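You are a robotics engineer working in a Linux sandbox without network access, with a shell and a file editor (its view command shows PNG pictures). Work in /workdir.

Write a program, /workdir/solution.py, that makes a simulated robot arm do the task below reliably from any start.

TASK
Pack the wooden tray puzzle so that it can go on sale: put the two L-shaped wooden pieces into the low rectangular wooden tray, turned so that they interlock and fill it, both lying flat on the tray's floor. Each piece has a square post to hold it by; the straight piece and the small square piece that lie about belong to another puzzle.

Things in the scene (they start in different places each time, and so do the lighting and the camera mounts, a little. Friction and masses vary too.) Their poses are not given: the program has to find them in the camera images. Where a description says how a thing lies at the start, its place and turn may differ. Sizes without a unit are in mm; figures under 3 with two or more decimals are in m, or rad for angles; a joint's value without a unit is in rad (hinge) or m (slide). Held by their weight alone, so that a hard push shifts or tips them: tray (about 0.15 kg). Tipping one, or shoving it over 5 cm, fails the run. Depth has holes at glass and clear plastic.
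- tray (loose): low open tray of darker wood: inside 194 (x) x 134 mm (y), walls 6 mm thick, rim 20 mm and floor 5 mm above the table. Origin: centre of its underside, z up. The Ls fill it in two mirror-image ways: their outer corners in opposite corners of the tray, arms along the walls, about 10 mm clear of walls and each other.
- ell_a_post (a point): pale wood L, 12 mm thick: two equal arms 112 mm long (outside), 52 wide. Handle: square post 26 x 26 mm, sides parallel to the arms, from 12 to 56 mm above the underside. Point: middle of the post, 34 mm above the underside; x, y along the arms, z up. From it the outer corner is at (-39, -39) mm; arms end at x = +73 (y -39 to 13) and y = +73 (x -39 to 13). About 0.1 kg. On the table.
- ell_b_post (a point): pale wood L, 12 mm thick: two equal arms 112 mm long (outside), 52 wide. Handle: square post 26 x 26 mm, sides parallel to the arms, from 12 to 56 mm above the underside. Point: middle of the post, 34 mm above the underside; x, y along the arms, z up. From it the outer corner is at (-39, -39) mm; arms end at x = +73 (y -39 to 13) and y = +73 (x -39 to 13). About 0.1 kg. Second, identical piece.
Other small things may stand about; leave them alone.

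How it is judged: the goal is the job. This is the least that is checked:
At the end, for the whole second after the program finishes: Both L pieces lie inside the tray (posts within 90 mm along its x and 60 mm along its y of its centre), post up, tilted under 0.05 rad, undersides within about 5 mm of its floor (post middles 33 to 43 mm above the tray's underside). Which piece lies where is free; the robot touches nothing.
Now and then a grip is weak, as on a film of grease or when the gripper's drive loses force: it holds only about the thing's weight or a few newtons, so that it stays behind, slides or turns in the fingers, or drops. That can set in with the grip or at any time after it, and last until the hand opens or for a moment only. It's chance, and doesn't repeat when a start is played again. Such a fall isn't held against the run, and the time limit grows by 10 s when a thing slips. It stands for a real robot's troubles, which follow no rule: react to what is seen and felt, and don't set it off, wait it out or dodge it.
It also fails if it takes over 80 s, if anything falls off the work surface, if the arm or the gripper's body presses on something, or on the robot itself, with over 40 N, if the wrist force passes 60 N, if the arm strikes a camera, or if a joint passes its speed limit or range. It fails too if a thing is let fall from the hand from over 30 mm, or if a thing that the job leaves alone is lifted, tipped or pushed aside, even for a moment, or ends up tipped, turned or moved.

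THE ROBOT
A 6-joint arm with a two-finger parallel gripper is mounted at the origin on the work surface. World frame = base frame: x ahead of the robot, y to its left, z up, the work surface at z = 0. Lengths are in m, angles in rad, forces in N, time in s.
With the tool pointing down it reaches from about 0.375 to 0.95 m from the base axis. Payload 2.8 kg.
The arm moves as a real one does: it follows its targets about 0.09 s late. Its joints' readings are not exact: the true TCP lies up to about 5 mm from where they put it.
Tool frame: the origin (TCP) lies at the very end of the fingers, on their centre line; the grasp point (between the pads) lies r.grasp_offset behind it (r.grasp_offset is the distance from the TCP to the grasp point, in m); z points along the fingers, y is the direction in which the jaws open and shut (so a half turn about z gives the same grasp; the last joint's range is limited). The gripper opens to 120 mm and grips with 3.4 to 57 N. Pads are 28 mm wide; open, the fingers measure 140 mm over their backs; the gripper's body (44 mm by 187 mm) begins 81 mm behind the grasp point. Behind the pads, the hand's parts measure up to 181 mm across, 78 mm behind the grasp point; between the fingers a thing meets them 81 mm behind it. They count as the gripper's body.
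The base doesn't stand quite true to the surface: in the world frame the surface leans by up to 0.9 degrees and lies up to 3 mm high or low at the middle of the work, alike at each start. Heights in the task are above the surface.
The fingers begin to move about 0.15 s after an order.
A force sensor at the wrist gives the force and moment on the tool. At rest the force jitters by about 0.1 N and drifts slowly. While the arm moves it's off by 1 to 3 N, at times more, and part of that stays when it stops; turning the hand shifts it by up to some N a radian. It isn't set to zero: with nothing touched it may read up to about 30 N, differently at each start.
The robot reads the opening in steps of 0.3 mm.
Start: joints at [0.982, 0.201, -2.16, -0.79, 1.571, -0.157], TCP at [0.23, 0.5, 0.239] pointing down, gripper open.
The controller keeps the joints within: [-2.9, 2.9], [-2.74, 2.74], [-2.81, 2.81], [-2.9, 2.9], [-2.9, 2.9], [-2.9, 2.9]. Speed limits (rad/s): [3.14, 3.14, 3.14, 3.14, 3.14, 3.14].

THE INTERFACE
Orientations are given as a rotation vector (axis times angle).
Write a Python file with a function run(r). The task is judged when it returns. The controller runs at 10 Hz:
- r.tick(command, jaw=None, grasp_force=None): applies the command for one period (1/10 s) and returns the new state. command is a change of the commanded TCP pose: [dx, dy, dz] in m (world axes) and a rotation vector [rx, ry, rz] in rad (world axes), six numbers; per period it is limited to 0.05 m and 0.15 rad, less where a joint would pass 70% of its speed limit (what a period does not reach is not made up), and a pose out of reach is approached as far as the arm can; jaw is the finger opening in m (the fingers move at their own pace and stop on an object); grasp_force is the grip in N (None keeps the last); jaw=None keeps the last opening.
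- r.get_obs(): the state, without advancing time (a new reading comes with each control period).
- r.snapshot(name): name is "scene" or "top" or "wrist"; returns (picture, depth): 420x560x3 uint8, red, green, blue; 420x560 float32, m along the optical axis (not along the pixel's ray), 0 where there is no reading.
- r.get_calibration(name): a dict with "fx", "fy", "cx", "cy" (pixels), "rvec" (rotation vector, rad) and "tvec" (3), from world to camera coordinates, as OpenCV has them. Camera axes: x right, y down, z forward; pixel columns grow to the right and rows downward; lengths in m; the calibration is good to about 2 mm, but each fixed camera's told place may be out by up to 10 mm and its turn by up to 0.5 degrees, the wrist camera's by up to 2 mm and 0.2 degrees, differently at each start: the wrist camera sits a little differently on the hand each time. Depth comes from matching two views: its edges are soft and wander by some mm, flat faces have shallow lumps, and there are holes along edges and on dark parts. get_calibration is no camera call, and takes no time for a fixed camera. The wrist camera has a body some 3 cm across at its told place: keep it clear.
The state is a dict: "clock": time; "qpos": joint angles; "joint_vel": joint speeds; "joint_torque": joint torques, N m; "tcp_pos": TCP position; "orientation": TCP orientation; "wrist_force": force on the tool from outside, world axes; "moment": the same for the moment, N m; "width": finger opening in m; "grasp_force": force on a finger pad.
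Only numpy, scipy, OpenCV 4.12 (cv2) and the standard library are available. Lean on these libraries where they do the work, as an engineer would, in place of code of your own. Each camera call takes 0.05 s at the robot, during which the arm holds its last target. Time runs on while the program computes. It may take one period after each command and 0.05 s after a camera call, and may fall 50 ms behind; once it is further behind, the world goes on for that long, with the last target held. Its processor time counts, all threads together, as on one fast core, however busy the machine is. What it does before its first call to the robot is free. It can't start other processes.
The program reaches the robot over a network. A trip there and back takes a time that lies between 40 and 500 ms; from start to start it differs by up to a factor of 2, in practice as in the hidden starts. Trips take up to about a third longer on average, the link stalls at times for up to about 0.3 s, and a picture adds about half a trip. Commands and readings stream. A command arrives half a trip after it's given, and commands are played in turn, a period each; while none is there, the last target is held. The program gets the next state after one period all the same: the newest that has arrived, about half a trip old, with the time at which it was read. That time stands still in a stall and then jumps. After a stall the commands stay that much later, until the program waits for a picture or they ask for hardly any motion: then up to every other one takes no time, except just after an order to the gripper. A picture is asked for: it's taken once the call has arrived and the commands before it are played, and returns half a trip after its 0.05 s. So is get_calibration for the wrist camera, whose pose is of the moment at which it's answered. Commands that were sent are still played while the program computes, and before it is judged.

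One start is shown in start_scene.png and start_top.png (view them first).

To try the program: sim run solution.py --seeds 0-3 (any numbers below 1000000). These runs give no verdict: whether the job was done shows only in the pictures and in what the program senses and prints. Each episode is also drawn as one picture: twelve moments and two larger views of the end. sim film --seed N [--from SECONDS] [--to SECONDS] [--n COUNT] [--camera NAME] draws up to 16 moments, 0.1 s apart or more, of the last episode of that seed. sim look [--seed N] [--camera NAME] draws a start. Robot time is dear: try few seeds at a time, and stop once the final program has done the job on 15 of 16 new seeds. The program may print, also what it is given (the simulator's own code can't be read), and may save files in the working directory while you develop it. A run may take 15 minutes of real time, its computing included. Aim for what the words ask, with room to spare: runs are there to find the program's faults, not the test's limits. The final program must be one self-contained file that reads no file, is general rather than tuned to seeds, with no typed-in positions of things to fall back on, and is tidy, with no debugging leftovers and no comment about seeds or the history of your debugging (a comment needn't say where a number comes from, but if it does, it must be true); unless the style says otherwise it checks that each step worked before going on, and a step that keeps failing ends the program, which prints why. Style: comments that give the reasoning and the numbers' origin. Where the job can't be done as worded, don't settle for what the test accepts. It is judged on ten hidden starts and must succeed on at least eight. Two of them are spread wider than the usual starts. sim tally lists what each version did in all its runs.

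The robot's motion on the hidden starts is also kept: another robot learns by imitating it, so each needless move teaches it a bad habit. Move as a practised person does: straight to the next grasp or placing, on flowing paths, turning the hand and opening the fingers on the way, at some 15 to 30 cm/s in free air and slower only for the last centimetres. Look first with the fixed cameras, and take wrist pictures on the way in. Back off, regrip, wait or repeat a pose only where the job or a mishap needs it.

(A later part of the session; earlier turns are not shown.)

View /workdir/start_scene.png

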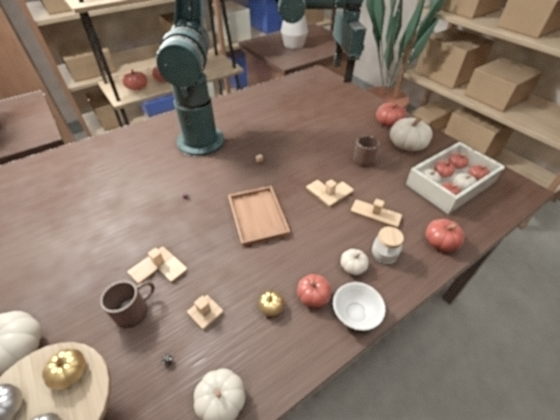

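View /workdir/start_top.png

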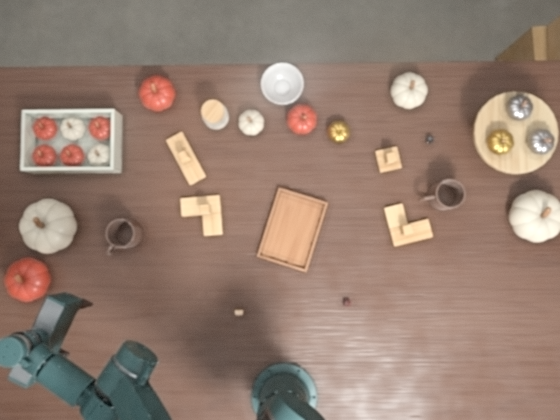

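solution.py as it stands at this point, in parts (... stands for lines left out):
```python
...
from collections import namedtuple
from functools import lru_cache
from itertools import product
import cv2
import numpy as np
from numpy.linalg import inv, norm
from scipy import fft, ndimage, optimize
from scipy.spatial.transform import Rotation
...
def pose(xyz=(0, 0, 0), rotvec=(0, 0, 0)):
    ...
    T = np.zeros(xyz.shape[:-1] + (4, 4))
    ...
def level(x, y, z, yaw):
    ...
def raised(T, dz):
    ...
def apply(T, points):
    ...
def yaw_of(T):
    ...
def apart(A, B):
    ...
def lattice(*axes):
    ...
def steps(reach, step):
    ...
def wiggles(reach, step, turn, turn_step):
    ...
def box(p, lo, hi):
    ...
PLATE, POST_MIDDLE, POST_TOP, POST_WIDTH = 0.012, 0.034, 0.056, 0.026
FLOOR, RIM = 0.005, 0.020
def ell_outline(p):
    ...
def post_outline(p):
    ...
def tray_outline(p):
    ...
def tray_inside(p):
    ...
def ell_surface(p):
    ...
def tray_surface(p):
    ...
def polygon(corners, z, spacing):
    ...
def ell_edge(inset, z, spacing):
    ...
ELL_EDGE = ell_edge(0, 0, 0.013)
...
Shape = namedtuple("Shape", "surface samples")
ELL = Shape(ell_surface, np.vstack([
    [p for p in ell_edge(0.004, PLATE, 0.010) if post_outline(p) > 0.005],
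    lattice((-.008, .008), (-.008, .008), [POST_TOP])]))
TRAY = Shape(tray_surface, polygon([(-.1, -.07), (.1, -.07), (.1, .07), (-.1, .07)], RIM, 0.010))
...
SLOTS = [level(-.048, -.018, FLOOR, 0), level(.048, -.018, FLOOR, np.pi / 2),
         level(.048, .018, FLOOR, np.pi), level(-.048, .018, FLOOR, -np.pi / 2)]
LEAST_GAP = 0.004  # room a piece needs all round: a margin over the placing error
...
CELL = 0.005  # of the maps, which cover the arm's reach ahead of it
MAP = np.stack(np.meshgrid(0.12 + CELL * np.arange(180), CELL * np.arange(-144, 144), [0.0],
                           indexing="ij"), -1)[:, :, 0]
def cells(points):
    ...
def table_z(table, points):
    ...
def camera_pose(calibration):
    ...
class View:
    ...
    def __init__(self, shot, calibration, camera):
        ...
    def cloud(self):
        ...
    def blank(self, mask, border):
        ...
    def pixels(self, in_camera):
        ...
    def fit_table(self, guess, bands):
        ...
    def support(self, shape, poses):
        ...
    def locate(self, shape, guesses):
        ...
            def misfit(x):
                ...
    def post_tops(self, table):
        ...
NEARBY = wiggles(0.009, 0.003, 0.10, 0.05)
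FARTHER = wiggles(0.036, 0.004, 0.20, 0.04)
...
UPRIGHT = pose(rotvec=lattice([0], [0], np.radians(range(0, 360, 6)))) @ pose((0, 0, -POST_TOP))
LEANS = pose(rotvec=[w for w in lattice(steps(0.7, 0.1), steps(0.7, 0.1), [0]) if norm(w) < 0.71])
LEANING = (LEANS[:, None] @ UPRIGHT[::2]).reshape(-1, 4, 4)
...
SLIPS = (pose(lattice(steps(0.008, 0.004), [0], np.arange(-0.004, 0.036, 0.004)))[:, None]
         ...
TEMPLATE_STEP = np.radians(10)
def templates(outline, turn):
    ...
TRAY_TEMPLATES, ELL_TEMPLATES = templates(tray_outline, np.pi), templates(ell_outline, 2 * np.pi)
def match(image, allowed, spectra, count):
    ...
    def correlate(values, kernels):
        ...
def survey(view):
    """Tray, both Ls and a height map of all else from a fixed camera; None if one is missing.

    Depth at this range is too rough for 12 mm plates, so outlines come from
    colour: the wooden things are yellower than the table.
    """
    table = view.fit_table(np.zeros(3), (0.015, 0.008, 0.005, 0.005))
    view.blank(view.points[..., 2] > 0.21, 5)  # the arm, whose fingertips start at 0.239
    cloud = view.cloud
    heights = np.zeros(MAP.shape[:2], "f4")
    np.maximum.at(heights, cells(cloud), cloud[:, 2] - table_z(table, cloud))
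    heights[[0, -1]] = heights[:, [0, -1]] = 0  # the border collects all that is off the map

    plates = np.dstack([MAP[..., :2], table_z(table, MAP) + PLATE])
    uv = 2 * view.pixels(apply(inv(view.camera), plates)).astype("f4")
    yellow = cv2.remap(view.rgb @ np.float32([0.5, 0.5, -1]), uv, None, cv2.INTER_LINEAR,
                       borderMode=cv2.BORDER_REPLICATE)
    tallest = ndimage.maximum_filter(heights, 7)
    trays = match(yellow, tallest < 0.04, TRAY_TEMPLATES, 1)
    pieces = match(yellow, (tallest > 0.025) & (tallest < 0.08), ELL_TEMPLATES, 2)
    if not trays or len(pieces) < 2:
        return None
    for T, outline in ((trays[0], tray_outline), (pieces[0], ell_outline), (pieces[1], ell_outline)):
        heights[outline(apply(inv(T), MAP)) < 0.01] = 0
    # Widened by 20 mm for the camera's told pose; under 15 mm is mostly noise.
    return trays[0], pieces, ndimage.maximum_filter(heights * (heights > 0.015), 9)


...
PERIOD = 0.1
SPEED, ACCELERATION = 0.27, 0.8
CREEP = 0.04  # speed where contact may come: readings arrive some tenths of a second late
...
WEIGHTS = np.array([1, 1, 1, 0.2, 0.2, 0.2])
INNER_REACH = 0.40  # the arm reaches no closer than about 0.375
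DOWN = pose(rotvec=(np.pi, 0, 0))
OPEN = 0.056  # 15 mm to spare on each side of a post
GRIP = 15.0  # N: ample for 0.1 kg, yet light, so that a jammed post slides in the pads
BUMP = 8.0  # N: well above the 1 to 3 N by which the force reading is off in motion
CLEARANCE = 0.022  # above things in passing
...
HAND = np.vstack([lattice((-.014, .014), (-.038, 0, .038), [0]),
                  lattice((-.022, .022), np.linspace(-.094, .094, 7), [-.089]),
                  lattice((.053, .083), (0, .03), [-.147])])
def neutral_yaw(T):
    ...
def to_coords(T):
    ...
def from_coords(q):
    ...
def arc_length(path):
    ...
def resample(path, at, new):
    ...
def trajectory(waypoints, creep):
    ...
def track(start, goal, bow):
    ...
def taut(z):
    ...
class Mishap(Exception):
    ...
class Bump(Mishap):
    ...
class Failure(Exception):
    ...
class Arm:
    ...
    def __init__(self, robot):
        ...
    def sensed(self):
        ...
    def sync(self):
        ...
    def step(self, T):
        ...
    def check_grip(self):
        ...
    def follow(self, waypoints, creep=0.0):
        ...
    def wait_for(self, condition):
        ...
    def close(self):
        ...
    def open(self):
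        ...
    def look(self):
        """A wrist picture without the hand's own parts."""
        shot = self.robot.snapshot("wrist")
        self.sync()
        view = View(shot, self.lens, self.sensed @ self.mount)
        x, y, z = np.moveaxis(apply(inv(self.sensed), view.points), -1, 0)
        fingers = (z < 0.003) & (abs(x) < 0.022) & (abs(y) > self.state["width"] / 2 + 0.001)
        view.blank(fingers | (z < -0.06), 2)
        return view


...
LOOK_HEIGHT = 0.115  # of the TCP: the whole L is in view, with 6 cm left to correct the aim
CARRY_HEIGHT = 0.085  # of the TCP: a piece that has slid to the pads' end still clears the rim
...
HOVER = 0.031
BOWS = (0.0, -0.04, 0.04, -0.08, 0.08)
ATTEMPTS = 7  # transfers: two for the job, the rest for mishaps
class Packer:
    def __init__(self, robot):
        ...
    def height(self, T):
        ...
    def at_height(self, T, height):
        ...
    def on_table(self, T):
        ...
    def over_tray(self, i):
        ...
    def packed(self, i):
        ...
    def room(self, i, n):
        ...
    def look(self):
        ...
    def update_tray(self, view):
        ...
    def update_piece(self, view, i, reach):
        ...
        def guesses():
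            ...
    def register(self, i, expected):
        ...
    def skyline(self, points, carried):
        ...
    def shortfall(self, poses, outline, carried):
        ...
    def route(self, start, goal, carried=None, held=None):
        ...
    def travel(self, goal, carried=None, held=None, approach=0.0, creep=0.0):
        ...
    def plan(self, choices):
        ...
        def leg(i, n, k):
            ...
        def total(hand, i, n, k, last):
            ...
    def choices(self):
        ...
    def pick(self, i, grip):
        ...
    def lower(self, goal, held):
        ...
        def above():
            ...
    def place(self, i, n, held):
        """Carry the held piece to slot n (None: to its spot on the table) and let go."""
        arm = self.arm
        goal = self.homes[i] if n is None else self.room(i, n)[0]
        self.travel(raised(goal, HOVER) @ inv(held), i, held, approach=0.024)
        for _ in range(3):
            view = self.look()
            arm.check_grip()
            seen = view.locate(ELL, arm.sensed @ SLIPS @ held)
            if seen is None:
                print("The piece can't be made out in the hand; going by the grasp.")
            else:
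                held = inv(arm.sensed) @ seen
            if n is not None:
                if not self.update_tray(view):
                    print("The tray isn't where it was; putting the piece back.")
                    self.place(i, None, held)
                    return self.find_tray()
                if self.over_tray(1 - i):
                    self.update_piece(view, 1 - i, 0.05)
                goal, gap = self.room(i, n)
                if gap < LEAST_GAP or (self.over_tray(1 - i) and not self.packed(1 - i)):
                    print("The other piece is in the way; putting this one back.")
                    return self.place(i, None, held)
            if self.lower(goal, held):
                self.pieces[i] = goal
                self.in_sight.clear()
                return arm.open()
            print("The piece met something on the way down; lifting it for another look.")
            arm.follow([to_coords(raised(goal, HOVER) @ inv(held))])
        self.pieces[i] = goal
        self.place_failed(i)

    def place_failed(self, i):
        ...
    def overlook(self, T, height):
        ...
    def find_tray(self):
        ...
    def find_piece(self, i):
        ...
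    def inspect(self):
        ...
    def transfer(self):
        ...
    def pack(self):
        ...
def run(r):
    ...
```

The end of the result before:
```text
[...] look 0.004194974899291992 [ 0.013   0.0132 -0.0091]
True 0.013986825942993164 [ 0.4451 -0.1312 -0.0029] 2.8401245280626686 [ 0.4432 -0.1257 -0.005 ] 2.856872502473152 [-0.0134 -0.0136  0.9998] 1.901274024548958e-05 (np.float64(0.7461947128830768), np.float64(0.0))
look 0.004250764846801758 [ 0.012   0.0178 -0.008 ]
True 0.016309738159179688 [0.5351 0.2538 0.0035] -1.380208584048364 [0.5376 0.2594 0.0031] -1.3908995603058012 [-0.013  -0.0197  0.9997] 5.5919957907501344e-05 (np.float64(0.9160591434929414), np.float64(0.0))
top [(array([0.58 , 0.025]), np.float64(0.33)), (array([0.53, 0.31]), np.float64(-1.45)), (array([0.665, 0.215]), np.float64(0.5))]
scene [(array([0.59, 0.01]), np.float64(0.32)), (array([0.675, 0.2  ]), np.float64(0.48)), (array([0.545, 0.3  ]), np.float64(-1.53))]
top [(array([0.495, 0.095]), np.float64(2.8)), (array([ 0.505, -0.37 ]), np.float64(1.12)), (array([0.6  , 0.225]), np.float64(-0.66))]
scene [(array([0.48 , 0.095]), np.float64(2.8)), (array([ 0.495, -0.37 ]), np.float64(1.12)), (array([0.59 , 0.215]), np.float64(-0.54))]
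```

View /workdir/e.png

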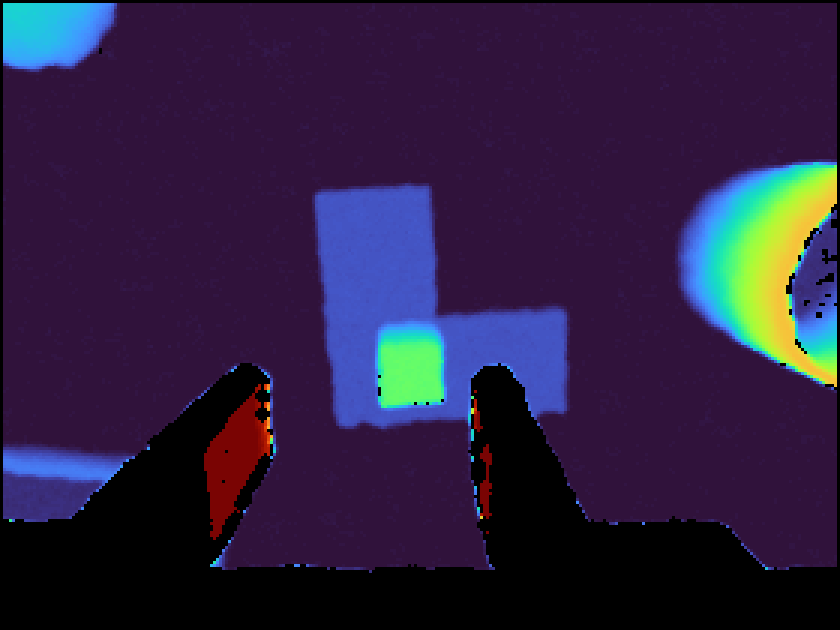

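```bash
cd /workdir; python3 - <<'E'
s=open('solution.py').read()
s=s.replace('''        fingers = (z < 0.003) & (abs(x) < 0.022) & (abs(y) > self.state["width"] / 2 + 0.001)
''','''        # Empty pads are blanked with a margin; a held post between them must stay visible.
        between = self.state["width"] / 2 + (0.001 if self.holding else -0.006)
        fingers = (z < 0.003) & (abs(x) < 0.022) & (abs(y) > between)
''')
s=s.replace('''        self.pieces[i] = goal
        self.place_failed(i)

    def place_failed(self, i):
''','')
s=s.replace('''    # Widened by 20 mm for the camera's told pose; under 15 mm is mostly noise.
    return trays[0], pieces, ndimage.maximum_filter(heights * (heights > 0.015), 9)''','''    # Under 15 mm is mostly noise, and thin rims read low (a mug of 85 mm as 71).
    # The map is widened by 20 mm for the error of the camera's told pose.
    return trays[0], pieces, ndimage.maximum_filter(1.2 * heights * (heights > 0.015), 9)''')
open('solution.py','w').write(s)
E
cat solution.py harness.py > dev.py; sim run dev.py --seeds 0-2
```

```text
seed 0: ran (22.59 s, 0.36 s of it while the program computed)
  peaks (forces smoothed over 0.04 s; joint_speed as a share of its limit): {'wrist_N': 32.38, 'joint_speed': 0.33}
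  printed:
     0.3 plan 1 1 180 shift None
    Mishap: the piece slipped out of the fingers.
       6.2 no fit E 245
     6.3 plan 1 1 180 shift [-2.8 -4.8  0. ]
       inhand [-1.5  0.8  2.6] [-0.  -0.   0.1] | corr [-9.5  2.7 36.1] [ 0.5 -0.2 -1.2] | dF 20.2 True
     11.8 plan 0 3 0 shift [-2.8 -4.8  0. ]
       inhand [2.3 0.5 0.1] [-0.   0.2 -0.2] | corr [ 3.5  0.7 30.4] [ 0.2 -0.2 -0.1] | dF 14.4 True
    Both pieces lie flat and interlocked in the tray.
       final [-1.3 -2.8 -0.4] [ 0.1 -0.1 -0.4]
       final [ 3.9 -2.1 -0.2] [-0.   0.2 -1. ]
       /workdir/data/r13266862.pkl
seed 1: ran (16.96 s, 0.29 s of it while the program computed)
  peaks (forces smoothed over 0.04 s; joint_speed as a share of its limit): {'wrist_N': 28.7, 'joint_speed': 0.22}
  printed:
     0.3 plan 0 2 90 shift None
       inhand [-1.4 -1.5  0.9] [ 0.1 -0.2 -0.1] | corr [-2.9 -6.9 29.2] [-0.4 -0.4  0.6] | dF 5.2 True
     7.8 plan 1 0 -90 shift [ 12.5 -10.3   0. ]
       13.0 no fit E 245
       13.0 no fit E 60
       13.0 no fit E 4830
       inhand [ 3.4 -1.3 -0.2] [ 0.2 -0.  -0.4] | corr [ 9.4 -2.1 34.5] [-0.2 -0.6  0.7] | dF 17.7 True
    Both pieces lie flat and interlocked in the tray.
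       final [-1.7  2.4 -0.4] [ 0.2  0.1 -0.8]
       final [-1.4 -1.8 -0.4] [ 0.  -0.1 -0. ]
       /workdir/data/r13260374.pkl
seed 2: ran (18.59 s, 0.23 s of it while the program computed)
  peaks (forces smoothed over 0.04 s; joint_speed as a share of its limit): {'wrist_N': 29.77, 'joint_speed': 0.41}
  printed:
     0.4 plan 1 2 90 shift None
       inhand [-1.7  0.3  0.1] [-0.  -0.1 -0. ] | corr [ 2.8  1.3 31.8] [ 0.   0.3 -1.2] | dF 10.4 True
     8.6 plan 0 0 180 shift [-6.9 -2.2  0. ]
       14.6 no fit E 245
       inhand [2.5 1.  0.9] [-0.1  0.   0.5] | corr [-10.3   2.4  34.2] [-0.1  0.4 -0.6] | dF 20.3 True
    Both pieces lie flat and interlocked in the tray.
       final [ 2.9 -4.8 -0.2] [0.1 0.2 0.8]
       final [ 2.3 -0.7 -0.5] [ 0.3 -0.2 -0.4]
       /workdir/data/r13261577.pkl
seed 0 drawn, picture: /workdir/pics/film_6_0.png
seed 1 drawn, picture: /workdir/pics/film_6_1.png
seed 2 drawn, picture: /workdir/pics/film_6_2.png
3 run
```

View /workdir/pics/film_6_1.png

```bash
cd /workdir; cat > show.py <<'E'
from solution import *
import pickle,sys
np.set_printoptions(precision=1,suppress=True,linewidth=170)
ims=[]
for f in sys.argv[2:]:
    log,shots,cal=pickle.load(open(f,'rb'))
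    for n,(rgb,dep),o,fits in shots:
        if n!='wrist':continue
        im=rgb[...,::-1].copy();c=cal['wrist'];im[dep==0]=(im[dep==0]*.5+(100,0,0)).astype('uint8')
        for k,T,cam in fits:
            if T is None:continue
            pts=np.vstack([ell_edge(0,PLATE,.004),polygon([(-.013,-.013),(.013,-.013),(.013,.013),(-.013,.013)],POST_TOP,.004)]) if k=='E' else polygon([(-.1,-.07),(.1,-.07),(.1,.07),(-.1,.07)],RIM,.004)
            q=apply(inv(cam)@T,pts)
            for u,v in q[:,:2]/q[:,2:]*c['fx']+(c['cx'],c['cy']):cv2.circle(im,(int(round(u)),int(round(v))),1,(0,0,255) if k=='E' else (0,255,0),-1)
        cv2.putText(im,'%.1f'%o['clock'],(5,20),0,.7,(255,255,255),2);ims.append(cv2.resize(im,(400,300),interpolation=cv2.INTER_AREA))
    if sys.argv[1]=='log':
        for c,j,o in log:print('%.2f'%o['clock'],c[:3]*1e3,'%.2f'%c[5],j,o['tcp_pos']*1e3,'w%.1f g%.1f'%(o['width']*1e3,o['grasp_force']),o['wrist_force']-log[0][2]['wrist_force'])
while len(ims)%5:ims.append(ims[0]*0)
cv2.imwrite('d.png',np.vstack([np.hstack(ims[i:i+5]) for i in range(0,len(ims),5)]))
E
python3 show.py log data/r13266862.pkl; python3 show.py x data/r13260374.pkl data/r13261577.pkl data/r13266862.pkl
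```

View /workdir/d.png

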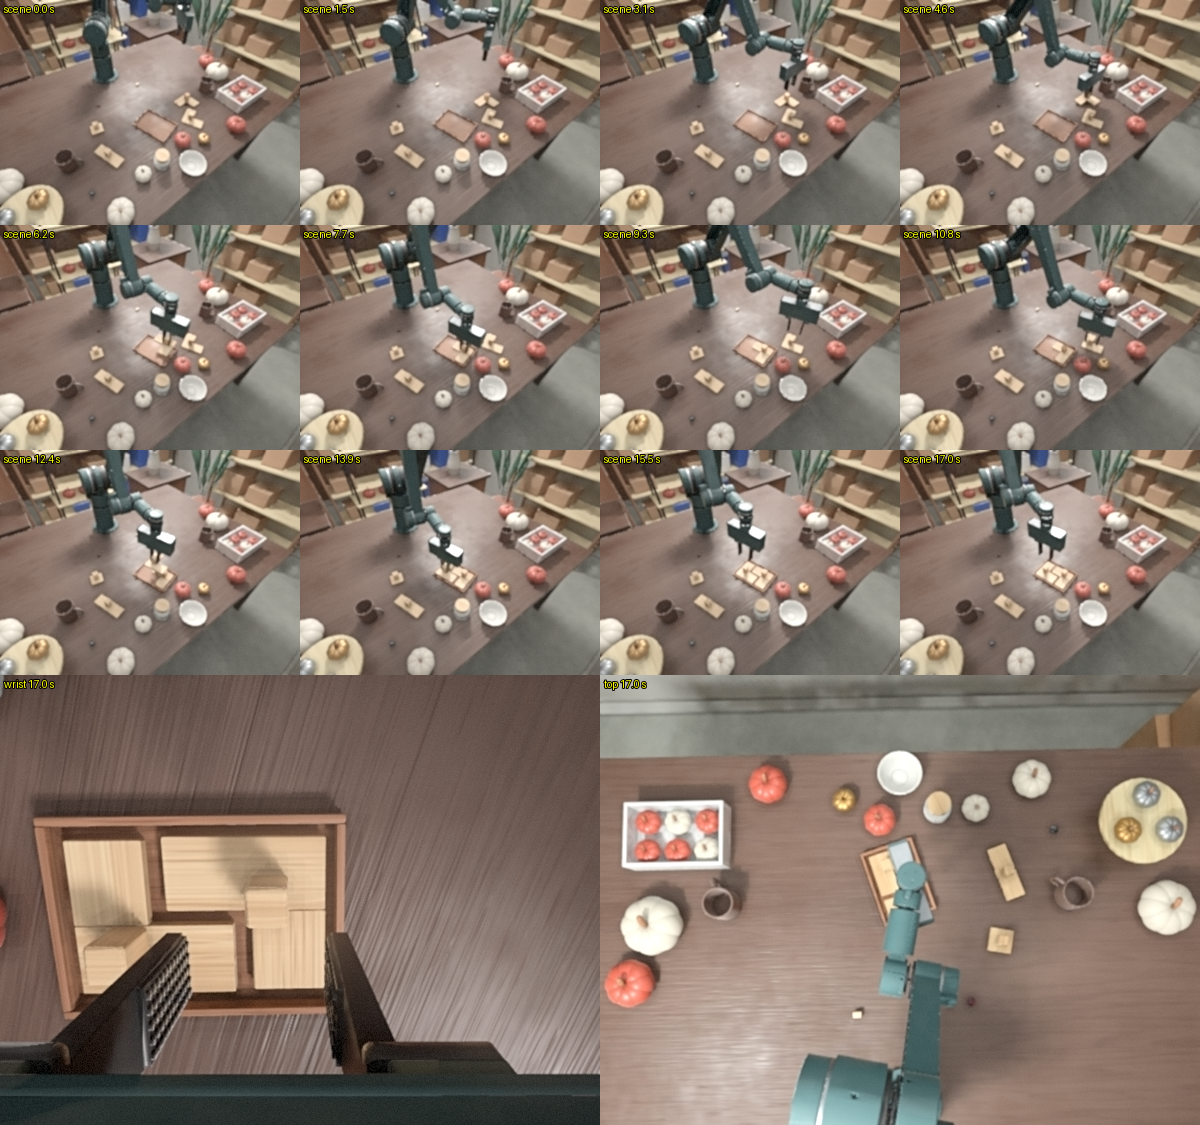

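```text
0.45 [ 0.8 -0.6 -0.3] 0.00 0.056 [229.2 498.1 234.8] w120.2 g0.0 [0. 0. 0.]
0.54 [ 4.2 -3.1 -1.3] 0.02 0.056 [229.2 498.1 234.8] w120.2 g0.0 [-0.2  0.  -0.3]
0.63 [ 8.9 -6.5 -2.9] 0.03 0.056 [229.8 497.8 234.8] w112.2 g0.0 [-1.3  1.  -0.9]
0.72 [ 13.6 -10.   -4.4] 0.05 0.056 [235.3 497.1 236.2] w91.5 g0.0 [-1.9  0.2 -0.4]
0.85 [ 16.8 -12.4  -5.4] 0.06 0.056 [247.6 490.1 235.1] w60.1 g0.0 [-1.3 -0.3 -0.1]
0.93 [ 17.6 -13.   -5.7] 0.06 0.056 [259.4 482.1 233.3] w56.8 g0.0 [-1.2  0.1 -1.5]
1.04 [ 17.6 -13.   -5.7] 0.06 0.056 [278.  468.8 228.3] w55.9 g0.0 [-0.2  1.4  0.6]
1.14 [ 17.6 -13.   -5.7] 0.06 0.056 [295.9 455.6 222.5] w55.9 g0.0 [-0.3  1.4  0.2]
1.23 [ 17.6 -13.   -5.7] 0.06 0.056 [310.9 444.6 217.7] w55.9 g0.0 [-0.1  0.5 -0.3]
1.35 [ 17.6 -13.   -5.7] 0.06 0.056 [333.1 428.4 210.5] w55.9 g0.0 [-1.8  2.  -2.4]
1.44 [ 17.6 -13.   -5.7] 0.06 0.056 [349.4 416.5 205.3] w55.9 g0.0 [-0.7 -1.3 -0.3]
1.54 [ 17.6 -13.   -5.7] 0.06 0.056 [366.2 403.9 199.6] w55.9 g0.0 [-1.9  1.9 -0.2]
1.63 [ 17.6 -13.   -5.7] 0.06 0.056 [381.2 391.8 193.9] w55.9 g0.0 [-0.6  0.4  1.7]
1.75 [ 17.6 -13.   -5.7] 0.06 0.056 [399.1 374.8 184.6] w55.9 g0.0 [-2.   1.2 -0.9]
1.84 [ 17.6 -13.   -5.7] 0.06 0.056 [415.2 362.9 179.2] w55.9 g0.0 [-1.   0.  -0.5]
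1.95 [ 17.6 -13.   -5.7] 0.06 0.056 [434.5 348.9 173.1] w55.9 g0.0 [ 0.4  0.  -1. ]
2.05 [ 17.6 -13.   -5.7] 0.06 0.056 [452.1 336.  167.4] w55.9 g0.0 [0.3 0.5 0.3]
2.14 [ 17.6 -13.   -5.7] 0.06 0.056 [468.3 324.1 162.1] w55.9 g0.0 [-3.2  1.2  0.2]
2.24 [ 17.6 -13.   -5.7] 0.06 0.056 [485.9 311.2 156.3] w55.9 g0.0 [-1.3 -1.1  0.2]
2.34 [ 17.6 -13.   -5.7] 0.06 0.056 [503.6 298.2 150.6] w55.9 g0.0 [-1.4  1.  -0.2]
2.45 [ 17.6 -13.   -5.7] 0.06 0.056 [522.7 284.2 144.3] w55.9 g0.0 [-2.4  0.9 -0.6]
2.55 [ 16.8 -12.4  -5.4] 0.06 0.056 [540.4 271.2 138.5] w55.9 g0.0 [-2.5 -0.4 -0.1]
2.64 [ 13.6 -10.   -4.4] 0.05 0.056 [556.8 259.5 133.6] w55.9 g0.0 [-2.2 -0.8 -0.4]
2.74 [ 8.9 -6.5 -2.9] 0.03 0.056 [574.1 247.4 128.8] w55.9 g0.0 [-1.2  0.8 -2.2]
2.84 [ 4.2 -3.1 -1.3] 0.02 0.056 [588.3 237.7 125. ] w55.9 g0.0 [-1.9 -1.4 -0.1]
2.95 [ 0.8 -0.6 -0.3] 0.00 0.056 [597.6 230.7 121.9] w55.9 g0.0 [-1.2 -1.1  0.4]
3.24 [-0.1 -0.2 -0.9] 0.00 0.056 [601.1 227.1 119.4] w55.9 g0.0 [-2.2 -0.9 -0.1]
3.32 [-0.5 -0.9 -4.9] 0.01 0.056 [601.1 227.  119.3] w55.9 g0.0 [-2.2 -1.2 -0.2]
3.43 [ -1.1  -2.1 -11.3] 0.02 0.056 [600.9 226.6 117.5] w55.9 g0.0 [-2.6 -0.7  1.1]
3.54 [ -1.5  -2.8 -16.8] 0.02 0.056 [603.1 225.9 112.8] w55.9 g0.0 [-1.2 -0.6 -0.4]
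3.64 [ -1.   -1.7 -17.8] 0.01 0.056 [602.5 223.7 100.8] w55.9 g0.0 [-3.3 -0.9 -1.3]
3.73 [ -0.2  -0.2 -15.2] 0.00 0.056 [600.4 221.1  85.7] w55.9 g0.0 [-3.8 -1.4  0.2]
3.83 [  0.1   0.2 -11.5] 0.00 0.056 [599.  219.2  67.5] w55.9 g0.0 [-0.9 -1.5 -0. ]
3.93 [ 0.1  0.1 -7.9] 0.00 0.056 [597.7 218.6  50.5] w55.9 g0.0 [-3.1 -0.3 -1.2]
4.03 [ 0.   0.1 -4.9] 0.00 0.056 [595.6 218.3  38. ] w55.9 g0.0 [-3.1 -0.6  0. ]
4.14 [ 0.   0.  -2.9] 0.00 0.056 [594.6 218.1  29.8] w55.9 g0.0 [-2.5 -2.2 -0.7]
4.23 [ 0.   0.  -0.7] 0.00 0.056 [595.2 218.2  26.2] w55.9 g0.0 [-2.3 -1.5 -0. ]
4.33 [0. 0. 0.] 0.00 0.0 [596.3 218.4  24.5] w55.9 g0.0 [-2.6 -0.9 -0.5]
4.43 [0. 0. 0.] 0.00 0.0 [596.6 218.5  24.2] w55.9 g0.0 [-2.7 -0.9 -0.5]
4.54 [0. 0. 0.] 0.00 0.0 [596.9 218.5  24.4] w48.2 g0.0 [-2.4 -1.  -0.1]
4.62 [0. 0. 0.] 0.00 0.0 [596.9 218.7  24.4] w27.2 g1.1 [-0.7 -1.4 -0.8]
4.73 [-0.  -0.   1.1] -0.00 0.0 [597.  218.8  24.5] w26.0 g15.0 [-2.4 -1.1 -0. ]
4.83 [-0.  -0.   5.7] -0.00 0.0 [597.  218.7  24.5] w26.0 g15.0 [-2.5 -1.3  0.3]
4.93 [-0.3 -0.2 12.4] -0.00 0.0 [596.9 218.7  24.5] w26.0 g6.9 [-1.8 -0.6 -0.5]
5.03 [-2.2 -1.5 18. ] -0.02 0.0 [596.9 218.6  29.3] w26.0 g6.8 [-2.4 -1.6 -3.1]
5.12 [-6.8 -4.6 16.9] -0.06 0.0 [599.3 219.1  44.2] w26.0 g6.8 [-3.8 -1.2 -2.1]
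5.23 [-10.4  -7.    8.3] -0.09 0.0 [596.7 218.6  64.3] w15.7 g0.0 [-1.2 -2.1 -0.5]
5.33 [0.2 0.2 0.8] 0.00 0.056 [590.8 214.7  81.7] w1.8 g0.0 [-1.5 -0.6  0.3]
5.44 [1.4 0.9 4.8] 0.00 0.056 [581.8 208.9  89.5] w0.6 g0.0 [-3.4 -1.5  0.8]
5.53 [ 3.3  2.1 11.2] 0.00 0.056 [579.8 208.   89.7] w6.8 g0.0 [-1.8 -1.  -0.3]
5.63 [ 4.9  3.1 16.8] 0.00 0.056 [577.1 207.6  91.6] w31.4 g0.0 [-3.3 -0.1 -1. ]
5.73 [ 4.9  3.1 16.8] 0.00 0.056 [578.8 207.9 101.7] w52.1 g0.0 [-1.6 -1.4  0.3]
5.84 [ 3.3  2.1 11.2] 0.00 0.056 [586.2 209.7 120.8] w55.6 g0.0 [-1.4 -1.7 -0.7]
5.94 [1.4 0.9 4.8] 0.00 0.056 [591.7 212.6 137.5] w55.9 g0.0 [-0.6 -0.4  1.5]
6.03 [0.2 0.2 0.8] 0.00 0.056 [594.5 214.3 146.6] w55.9 g0.0 [-2.2  0.   1.4]
6.43 [ 0.   0.1 -0.8] 0.00 0.056 [596.  217.7 152.7] w55.9 g0.0 [-2.3 -0.7 -0.3]
6.54 [ 0.   0.3 -4.4] 0.01 0.056 [596.1 217.9 152.9] w55.9 g0.0 [-2.3 -0.8 -0.1]
6.64 [  0.1   0.6 -10. ] 0.02 0.056 [596.  218.1 152.8] w55.9 g0.0 [-2.2 -0.8 -0.1]
6.72 [  0.1   1.  -15.8] 0.04 0.056 [599.  219.1 152.7] w55.9 g0.0 [-1.4 -0.6  1.9]
6.83 [  0.1   1.2 -19.6] 0.04 0.056 [601.4 219.8 141.4] w55.9 g0.0 [-1.  -1.4  1.2]
6.94 [  0.1   0.9 -19.2] 0.03 0.056 [601.5 220.5 122.6] w55.9 g0.0 [-2.3 -0.4  1.2]
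7.03 [  0.1   0.4 -16.9] 0.01 0.056 [601.1 221.4 103.9] w55.9 g0.0 [-1.4 -2.1  0.4]
7.13 [  0.1   0.2 -13.8] 0.00 0.056 [600.9 222.1  84.5] w55.9 g0.0 [-3.2 -0.4  1.2]
7.24 [  0.    0.1 -10.4] 0.00 0.056 [599.7 222.2  65.9] w55.9 g0.0 [-2.2 -0.3 -1.6]
7.33 [ 0.   0.1 -7.1] 0.00 0.056 [598.2 222.1  53.8] w55.9 g0.0 [-1.5 -0.6 -0.6]
7.43 [ 0.   0.1 -4.5] 0.00 0.056 [596.5 222.2  41.8] w55.9 g0.0 [-2.9 -0.3 -0.5]
7.54 [ 0.   0.  -2.7] 0.00 0.056 [596.6 222.6  34.5] w55.9 g0.0 [-2.2 -0.4 -0.6]
7.62 [ 0.   0.  -0.6] 0.00 0.056 [597.2 222.9  31.3] w55.9 g0.0 [-2.5 -0.7 -0.9]
7.73 [0. 0. 0.] 0.00 0.0 [597.2 223.   28.6] w55.9 g0.0 [-2.5 -0.4 -0.4]
7.83 [0. 0. 0.] 0.00 0.0 [597.3 223.2  28.2] w55.9 g0.0 [-2.2 -0.6 -0.3]
7.93 [0. 0. 0.] 0.00 0.0 [597.5 223.2  28.3] w49.7 g0.0 [-2.1 -0.6 -0.1]
8.02 [0. 0. 0.] 0.00 0.0 [597.5 223.   28.3] w29.6 g0.0 [-2.4 -3.  -0.6]
8.13 [0. 0. 0.] 0.00 0.0 [597.5 223.4  28.3] w26.0 g15.0 [-2.3 -0.7 -0.4]
8.24 [-0.  -0.   1.1] -0.00 0.0 [597.4 223.4  28.3] w26.0 g15.0 [-2.1 -0.7 -0.3]
8.34 [-0.  -0.   5.7] -0.00 0.0 [597.4 223.3  28.3] w26.0 g15.0 [-2.2 -0.7 -0.2]
8.43 [-0.3 -0.2 12.4] -0.00 0.0 [597.4 223.4  28.3] w26.0 g15.0 [-1.9 -0.7 -0.5]
8.54 [-2.2 -1.4 17.9] -0.02 0.0 [597.1 223.2  33.5] w26.0 g15.0 [-2.8 -0.9 -3.8]
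8.63 [-6.9 -4.3 16.9] -0.06 0.0 [599.5 223.6  49. ] w26.0 g15.0 [-1.2 -3.  -2.6]
8.72 [-10.6  -6.6   8.4] -0.09 0.0 [597.2 223.3  66. ] w26.0 g15.0 [-0.1 -0.4 -0.1]
8.84 [-11.8  -7.4   1.5] -0.11 0.0 [589.3 221.2  85.9] w26.0 g15.0 [-2.7  0.6 -0.9]
8.93 [-12.   -7.5  -0.1] -0.11 0.0 [578.7 215.   92.4] w26.0 g15.0 [-4.2 -0.5  1. ]
9.04 [-12.   -7.5  -0.2] -0.11 0.0 [563.3 206.5  91.8] w26.0 g15.0 [-3.  -1.2 -0.2]
9.13 [-12.   -7.5  -0.2] -0.11 0.0 [552.6 199.6  91.8] w26.0 g15.0 [-1.2 -1.  -0.1]
9.23 [-12.   -7.5  -0.2] -0.11 0.0 [540.7 191.9  91.5] w26.0 g15.0 [-1.9  0.3 -2.1]
9.33 [-12.   -7.5  -0.2] -0.11 0.0 [529.  184.4  91.4] w26.0 g15.0 [-0.5 -0.3 -2.2]
9.42 [-12.   -7.5  -0.2] -0.11 0.0 [519.2 178.1  91.3] w26.0 g15.0 [-1.3 -0.1  0.2]
9.53 [-12.   -7.5  -0.2] -0.11 0.0 [505.5 169.3  91.2] w26.0 g15.0 [-0.5  0.5 -1.9]
9.63 [-11.9  -7.5  -0.3] -0.11 0.0 [494.9 162.8  90.7] w26.0 g15.0 [ 0.1 -0.5 -1.4]
9.74 [-10.8  -6.8  -2.6] -0.10 0.0 [485.6 156.   91.5] w26.0 g15.0 [ 0.   0.3 -1.1]
9.84 [-6.6 -4.1 -8.9] -0.06 0.0 [473.4 148.5  90.8] w26.0 g15.0 [-1.   0.9 -0.2]
9.94 [ -1.7  -1.  -10.5] -0.02 0.0 [463.1 141.5  89.1] w26.0 g15.0 [-2.1  0.9 -3.2]
10.04 [-0.1 -0.  -5.7] -0.00 0.0 [458.9 137.4  85.3] w26.0 g15.0 [-0.2  0.9 -0.7]
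10.14 [-0.   0.  -1.1] -0.00 0.0 [455.5 135.7  74.6] w26.0 g15.0 [ 0.2  1.  -2.9]
10.46 [-0.2 -0.3 -0.6] 0.00 0.0 [452.2 133.   63.2] w26.0 g15.0 [-0.1  0.7 -1.4]
10.56 [-1.3 -1.9 -3.3] 0.01 0.0 [451.6 132.3  62.5] w26.0 g15.0 [ 0.   0.6 -1. ]
10.66 [-2.2 -3.2 -6.6] 0.01 0.0 [451.1 131.1  60.9] w26.0 g15.0 [ 0.8 -0.1 -0.1]
10.75 [-1.3 -1.8 -6.8] 0.00 0.0 [449.4 128.5  56.9] w26.0 g15.0 [-0.2 -0.3  0.4]
10.85 [-0.2 -0.3 -4.9] 0.00 0.0 [446.6 125.3  49.4] w26.0 g15.0 [-1.  -0.6 -1.9]
10.94 [-0.  -0.  -3.8] 0.00 0.0 [445.1 123.7  43. ] w26.0 g15.0 [ 0.1 -0.5 -2.1]
11.05 [-0.  -0.  -3.7] 0.00 0.0 [443.9 123.5  37.6] w26.0 g15.0 [ 0.8  0.4 -1.2]
11.14 [-0.  -0.  -3.5] 0.00 0.0 [443.  123.6  34. ] w26.0 g15.0 [-1.   0.4 -0.9]
11.25 [ 0.   0.  -2.5] 0.00 0.0 [441.9 123.5  30.1] w26.0 g15.0 [-3.3  0.3  3.4]
11.35 [ 0.   0.  -0.6] 0.00 0.0 [445.2 123.7  29.5] w26.0 g15.0 [-6.7 -0.4 18.7]
11.45 [0. 0. 0.] 0.00 0.056 [446.9 123.9  29.3] w26.0 g15.0 [-9.7 -0.8 30.4]
11.56 [0. 0. 0.] 0.00 0.056 [447.1 124.1  28.9] w26.0 g15.0 [-10.   -0.7  31.2]
11.63 [0. 0. 0.] 0.00 0.056 [445.8 123.9  26.9] w29.3 g0.0 [ 0.1 -0.2 -1.6]
11.75 [0. 0. 0.] 0.00 0.056 [445.9 124.   26.4] w51.8 g0.0 [0.8 0.2 0.8]
11.85 [ 0.  -0.   1.2] -0.00 0.056 [445.6 123.9  26.1] w55.4 g0.0 [-0.   0.5  0.2]
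11.95 [ 0.  -0.   6.3] -0.00 0.056 [444.5 123.8  25.2] w55.9 g0.0 [ 0.5  0.4 -0.3]
12.05 [ 0.  -0.2 13.4] -0.00 0.056 [442.7 123.6  24.2] w55.9 g0.0 [-0.7  0.5 -2.5]
12.15 [ 0.4 -4.  18.2] -0.00 0.056 [445.1 123.7  31.8] w55.9 g0.0 [ 1.1 -0.2 -1.5]
12.26 [  1.7 -16.   13.6] -0.00 0.056 [447.6 123.1  48.2] w55.9 g0.0 [-0.7  2.5 -0.9]
12.33 [  2.7 -24.4   4.2] -0.01 0.056 [448.7 119.8  62.2] w55.9 g0.0 [-0.3  3.2  1.5]
12.46 [  2.8 -26.1   1.2] -0.01 0.056 [452.5  99.7  79.6] w55.9 g0.0 [-1.6  3.1  2.8]
12.53 [  2.8 -26.1   1.2] -0.01 0.056 [454.1  81.1  82.7] w55.9 g0.0 [-1.   3.6  1.2]
12.65 [  2.8 -26.1   1.2] -0.01 0.056 [456.7  50.5  83.8] w55.9 g0.0 [-0.3  1.   0.3]
12.76 [  2.8 -26.1   1.2] -0.01 0.056 [457.9  22.2  84.2] w55.9 g0.0 [-1.   0.5  0.4]
12.86 [  2.8 -26.1   1.2] -0.01 0.056 [457.4  -3.2  83.8] w55.9 g0.0 [-1.6  0.5 -1. ]
12.95 [  2.8 -26.1   1.2] -0.01 0.056 [460.  -27.1  84.9] w55.9 g0.0 [-0.2 -0.8  1.2]
13.06 [  2.8 -26.1   1.2] -0.01 0.056 [463.1 -55.2  86.2] w55.9 g0.0 [-0.1  0.8  0.7]
13.15 [  2.8 -26.1   1.2] -0.01 0.056 [465.7 -78.9  87.1] w55.9 g0.0 [ 1.  -0.3 -0.3]
13.25 [  2.8 -26.1   1.2] -0.01 0.056 [ 468.6 -104.8   88.3] w55.9 g0.0 [ 0.1  1.  -0.4]
13.34 [  2.8 -26.1   1.2] -0.01 0.056 [ 471.5 -128.7   90.1] w55.9 g0.0 [ 1.  -0.1 -0.1]
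13.45 [  2.8 -26.1   1.2] -0.01 0.056 [ 475.4 -157.2   93.2] w55.9 g0.0 [-0.3  2.1  2. ]
13.55 [  2.8 -26.1   1.2] -0.01 0.056 [ 478.9 -183.5   95.7] w55.9 g0.0 [-0.7  1.6  0.2]
13.65 [  2.8 -26.1   1.2] -0.01 0.056 [ 481.6 -209.4   96.8] w55.9 g0.0 [-1.3  0.3 -0.8]
13.76 [  2.8 -26.1   1.2] -0.01 0.056 [ 484.7 -237.5   98. ] w55.9 g0.0 [-0.1  0.1  0.3]
13.85 [  2.8 -26.    1.2] -0.01 0.056 [ 487.2 -261.2   98.9] w55.9 g0.0 [-1.3  0.5  0.7]
13.95 [  2.7 -24.9   1.1] -0.01 0.056 [ 490.  -287.2   99.9] w55.9 g0.0 [-2.1 -0.1  0.9]
14.06 [  2.2 -20.3   0.9] -0.00 0.056 [ 493.  -315.   101.1] w55.9 g0.0 [-0.1  2.2  0.7]
14.15 [  1.4 -13.3   0.6] -0.00 0.056 [ 495.4 -337.2  102. ] w55.9 g0.0 [-0.4  1.7 -0.2]
14.25 [ 0.7 -6.2  0.3] -0.00 0.056 [ 497.4 -356.7  102.8] w55.9 g0.0 [ 0.5 -0.9 -0.6]
14.35 [ 0.1 -1.2  0.1] -0.00 0.056 [ 498.7 -369.2  103.2] w55.9 g0.0 [ 0.3 -0.2 -0.2]
14.63 [ 0.1  0.1 -0.8] 0.00 0.056 [ 499.6 -376.6  102.6] w55.9 g0.0 [-0.1  0.2 -0.3]
14.74 [ 0.5  0.3 -4.5] 0.00 0.056 [ 499.8 -376.9  102.6] w55.9 g0.0 [-0.1  0.2 -0.1]
14.83 [  1.2   0.7 -10.4] 0.01 0.056 [ 499.5 -376.7  100.9] w55.9 g0.0 [-0.5  0.3  0.3]
14.93 [  1.5   0.8 -15.4] 0.01 0.056 [ 499.6 -376.8   95.2] w55.9 g0.0 [-0.2  0.3  0.1]
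15.03 [  0.9   0.6 -16.1] 0.01 0.056 [ 500.6 -377.9   86.1] w55.9 g0.0 [-0.8 -0.4  0. ]
15.14 [  0.3   0.3 -13.5] 0.00 0.056 [ 500.1 -377.4   66.9] w55.9 g0.0 [-1.8  0.9 -0.2]
15.22 [  0.1   0.2 -10.2] 0.00 0.056 [ 500.2 -377.5   53.5] w55.9 g0.0 [ 0.3  1.  -0.4]
15.33 [ 0.1  0.1 -7. ] 0.00 0.056 [ 500.  -377.3   38.6] w55.9 g0.0 [-1.   0.8 -1.8]
15.43 [ 0.   0.1 -4.4] 0.00 0.056 [ 500.9 -376.9   30. ] w55.9 g0.0 [ 0.8  0.5 -0.1]
15.54 [ 0.   0.  -2.6] 0.00 0.056 [ 502.5 -376.1   23.1] w55.9 g0.0 [-0.4 -0.2 -0.4]
15.62 [ 0.   0.  -0.6] 0.00 0.056 [ 503.2 -375.7   20.4] w55.9 g0.0 [1.3 0.2 0.3]
15.74 [0. 0. 0.] 0.00 0.0 [ 503.9 -375.2   17.7] w55.9 g0.0 [0.7 0.5 0. ]
15.84 [0. 0. 0.] 0.00 0.0 [ 504.2 -375.1   17.5] w55.9 g0.0 [-0.   0.6 -0.2]
15.94 [0. 0. 0.] 0.00 0.0 [ 504.4 -375.1   17.7] w48.2 g0.0 [-0.1  0.7 -0.1]
16.03 [0. 0. 0.] 0.00 0.0 [ 504.3 -375.1   17.6] w26.0 g17.7 [-2.   2.   2.9]
16.13 [-0.   0.   1.2] 0.00 0.0 [ 504.3 -375.    17.6] w26.0 g15.0 [-0.1  0.4 -0.8]
16.22 [-0.   0.   6.5] 0.00 0.0 [ 504.3 -375.    17.6] w26.0 g15.0 [-0.1  0.4 -0.4]
16.32 [-0.2  1.  13.7] 0.00 0.0 [ 504.4 -375.    17.6] w26.0 g15.0 [ 0.1  0.2 -0.8]
16.40 [-1.5  6.4 19. ] 0.00 0.0 [ 504.3 -374.8   20.3] w26.0 g15.0 [-1.5 -0.1 -2.1]
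16.52 [-4.  17.2 16.1] 0.00 0.0 [ 506.  -375.6   39.7] w26.0 g15.0 [ 0.2  0.3 -0.6]
16.63 [-5.4 24.3  7.2] 0.00 0.0 [ 504.7 -368.2   60.6] w26.0 g15.0 [ 0.8 -0.7 -0.8]
16.73 [-5.3 26.1  1.7] 0.01 0.0 [ 501.7 -351.    76.8] w26.0 g15.0 [0.6 0.8 1.4]
16.84 [-4.7 26.4  0.5] 0.01 0.0 [ 494.2 -322.5   81.9] w26.0 g15.0 [ 1.   0.5 -0.8]
16.93 [-3.8 26.6  0.4] 0.01 0.0 [ 489.7 -300.6   83.3] w26.0 g15.0 [ 0.8 -0.2 -1.3]
17.04 [-2.6 26.7  0.4] 0.01 0.0 [ 484.4 -269.4   83.6] w26.0 g15.0 [ 0.  -1.3  0.4]
17.14 [-1.3 26.8  0.4] 0.01 0.0 [ 481.  -242.8   84. ] w26.0 g15.0 [0.5 1.6 0.1]
17.23 [ 0.1 26.8  0.4] 0.01 0.0 [ 479.1 -220.7   84.5] w26.0 g15.0 [ 0.1 -0.4 -1.8]
17.34 [ 1.6 26.8  0.4] 0.01 0.0 [ 477.9 -189.4   85. ] w26.0 g15.0 [-0.5 -0.5 -2.1]
17.43 [ 3.1 26.6  0.4] 0.01 0.0 [ 478.4 -164.7   85.5] w26.0 g15.0 [-1.2 -0.2 -2.9]
17.54 [ 4.4 26.5  0.4] 0.01 0.0 [ 480.5 -135.7   86. ] w26.0 g15.0 [-0.1  2.1 -3.2]
17.63 [ 5.7 26.2  0.4] 0.01 0.0 [ 483.5 -111.3   86.4] w26.0 g15.0 [-0.   2.3 -2.1]
17.73 [ 6.7 26.   0.4] 0.01 0.0 [487.8 -87.   86.8] w26.0 g15.0 [-2.3 -0.  -1.2]
17.83 [ 7.6 25.7  0.4] 0.01 0.0 [492.2 -57.8  86.9] w26.0 g15.0 [ 0.4  1.  -0.4]
17.93 [ 8.2 25.5  0.3] 0.01 0.0 [498.7 -31.8  88.4] w26.0 g15.0 [-0.9  1.6  0.3]
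18.04 [ 7.8 23.2 -2.5] 0.00 0.0 [508.1  -4.1  91. ] w26.0 g15.0 [-1.3  0.1 -0.8]
18.13 [  4.8  13.9 -10.3] 0.00 0.0 [516.7  18.9  92.4] w26.0 g15.0 [-2.1  0.3 -0.8]
18.24 [  1.2   3.5 -12. ] 0.00 0.0 [524.8  42.7  88.7] w26.0 g15.0 [-1.2  0.3 -0.1]
18.33 [ 0.1  0.3 -6.5] 0.00 0.0 [525.9  54.5  77. ] w26.0 g15.0 [-0.   2.   0.3]
18.38 [ 0.   0.  -1.2] 0.00 0.0 [526.8  56.5  72.1] w26.0 g15.0 [0.9 1.4 1. ]
18.77 [-0.  -0.3 -0.7] 0.00 0.0 [527.2  58.   56.3] w26.0 g15.0 [-0.4  0.3 -0.7]
18.88 [-0.1 -1.1 -3.7] 0.00 0.0 [527.2  58.1  55.8] w26.0 g15.0 [-0.   0.6 -0.6]
18.98 [-0.1 -1.2 -6.3] 0.00 0.0 [527.4  58.2  54.4] w26.0 g15.0 [-0.   0.2 -0.6]
19.07 [-0.  -0.3 -5.2] 0.00 0.0 [526.9  58.1  50.3] w26.0 g15.0 [-1.2  0.1 -1.1]
19.17 [-0. -0. -4.] 0.00 0.0 [526.5  57.8  44.2] w26.0 g15.0 [-0.6 -0.3 -0.4]
19.27 [-0.  -0.  -3.7] 0.00 0.0 [526.2  57.3  38.2] w26.0 g15.0 [-1.1  0.4 -1.2]
19.38 [ 0.   0.  -3.6] 0.00 0.0 [526.4  56.4  34.6] w26.0 g15.0 [-0.8  0.  -1.6]
19.47 [ 0.   0.  -2.5] 0.00 0.0 [526.8  55.8  31.6] w26.0 g15.0 [-0.7  0.3 -0.9]
19.57 [ 0.   0.  -0.6] 0.00 0.0 [526.6  55.4  27.8] w26.0 g15.0 [ 0.2  0.3 -0.7]
19.68 [0. 0. 0.] 0.00 0.0 [528.3  55.3  27.2] w26.0 g15.0 [-4.5  0.9 13.4]
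19.78 [0. 0. 0.] 0.00 0.056 [528.9  55.2  27.2] w26.0 g15.0 [-5.2  0.7 15.9]
19.88 [0. 0. 0.] 0.00 0.056 [529.   55.3  27.2] w26.0 g15.0 [-5.2  0.5 15.4]
19.98 [0. 0. 0.] 0.00 0.056 [528.2  55.2  26. ] w30.5 g0.0 [0.5 0.2 0.2]
20.08 [0.  0.  0.9] -0.00 0.056 [528.1  55.2  25.8] w51.8 g0.0 [0.6 0.9 0.2]
20.18 [0.  0.  4.8] 0.00 0.056 [527.6  55.2  25.4] w55.4 g0.0 [-0.4  0.6 -0.1]
20.27 [ 0.   0.  11.1] 0.00 0.056 [527.4  55.2  25.2] w55.9 g0.0 [ 0.3 -0.2 -0.1]
20.38 [ 0.   0.  17.7] 0.00 0.056 [526.8  55.2  28.4] w55.9 g0.0 [ 0.2  0.2 -1.6]
20.46 [ 0.   0.  22.7] 0.00 0.056 [529.3  54.9  39.4] w55.9 g0.0 [-0.3  0.8 -0.5]
20.57 [ 0.   0.  22.7] 0.00 0.056 [529.1  54.9  59.5] w55.9 g0.0 [ 0.   0.2 -0.9]
20.68 [ 0.   0.  17.7] 0.00 0.056 [529.7  54.3  84.4] w55.9 g0.0 [ 1.   0.2 -1.9]
20.77 [ 0.  0. 11.] 0.00 0.056 [529.3  53.5 105.1] w55.9 g0.0 [-1.4 -0.7  0.9]
20.88 [0.  0.  4.8] 0.00 0.056 [526.5  52.7 121.4] w55.9 g0.0 [-0.  -0.3  0.4]
20.97 [0.  0.  0.9] 0.00 0.056 [526.   52.  131.5] w55.9 g0.0 [ 0.2 -1.  -0.3]
```

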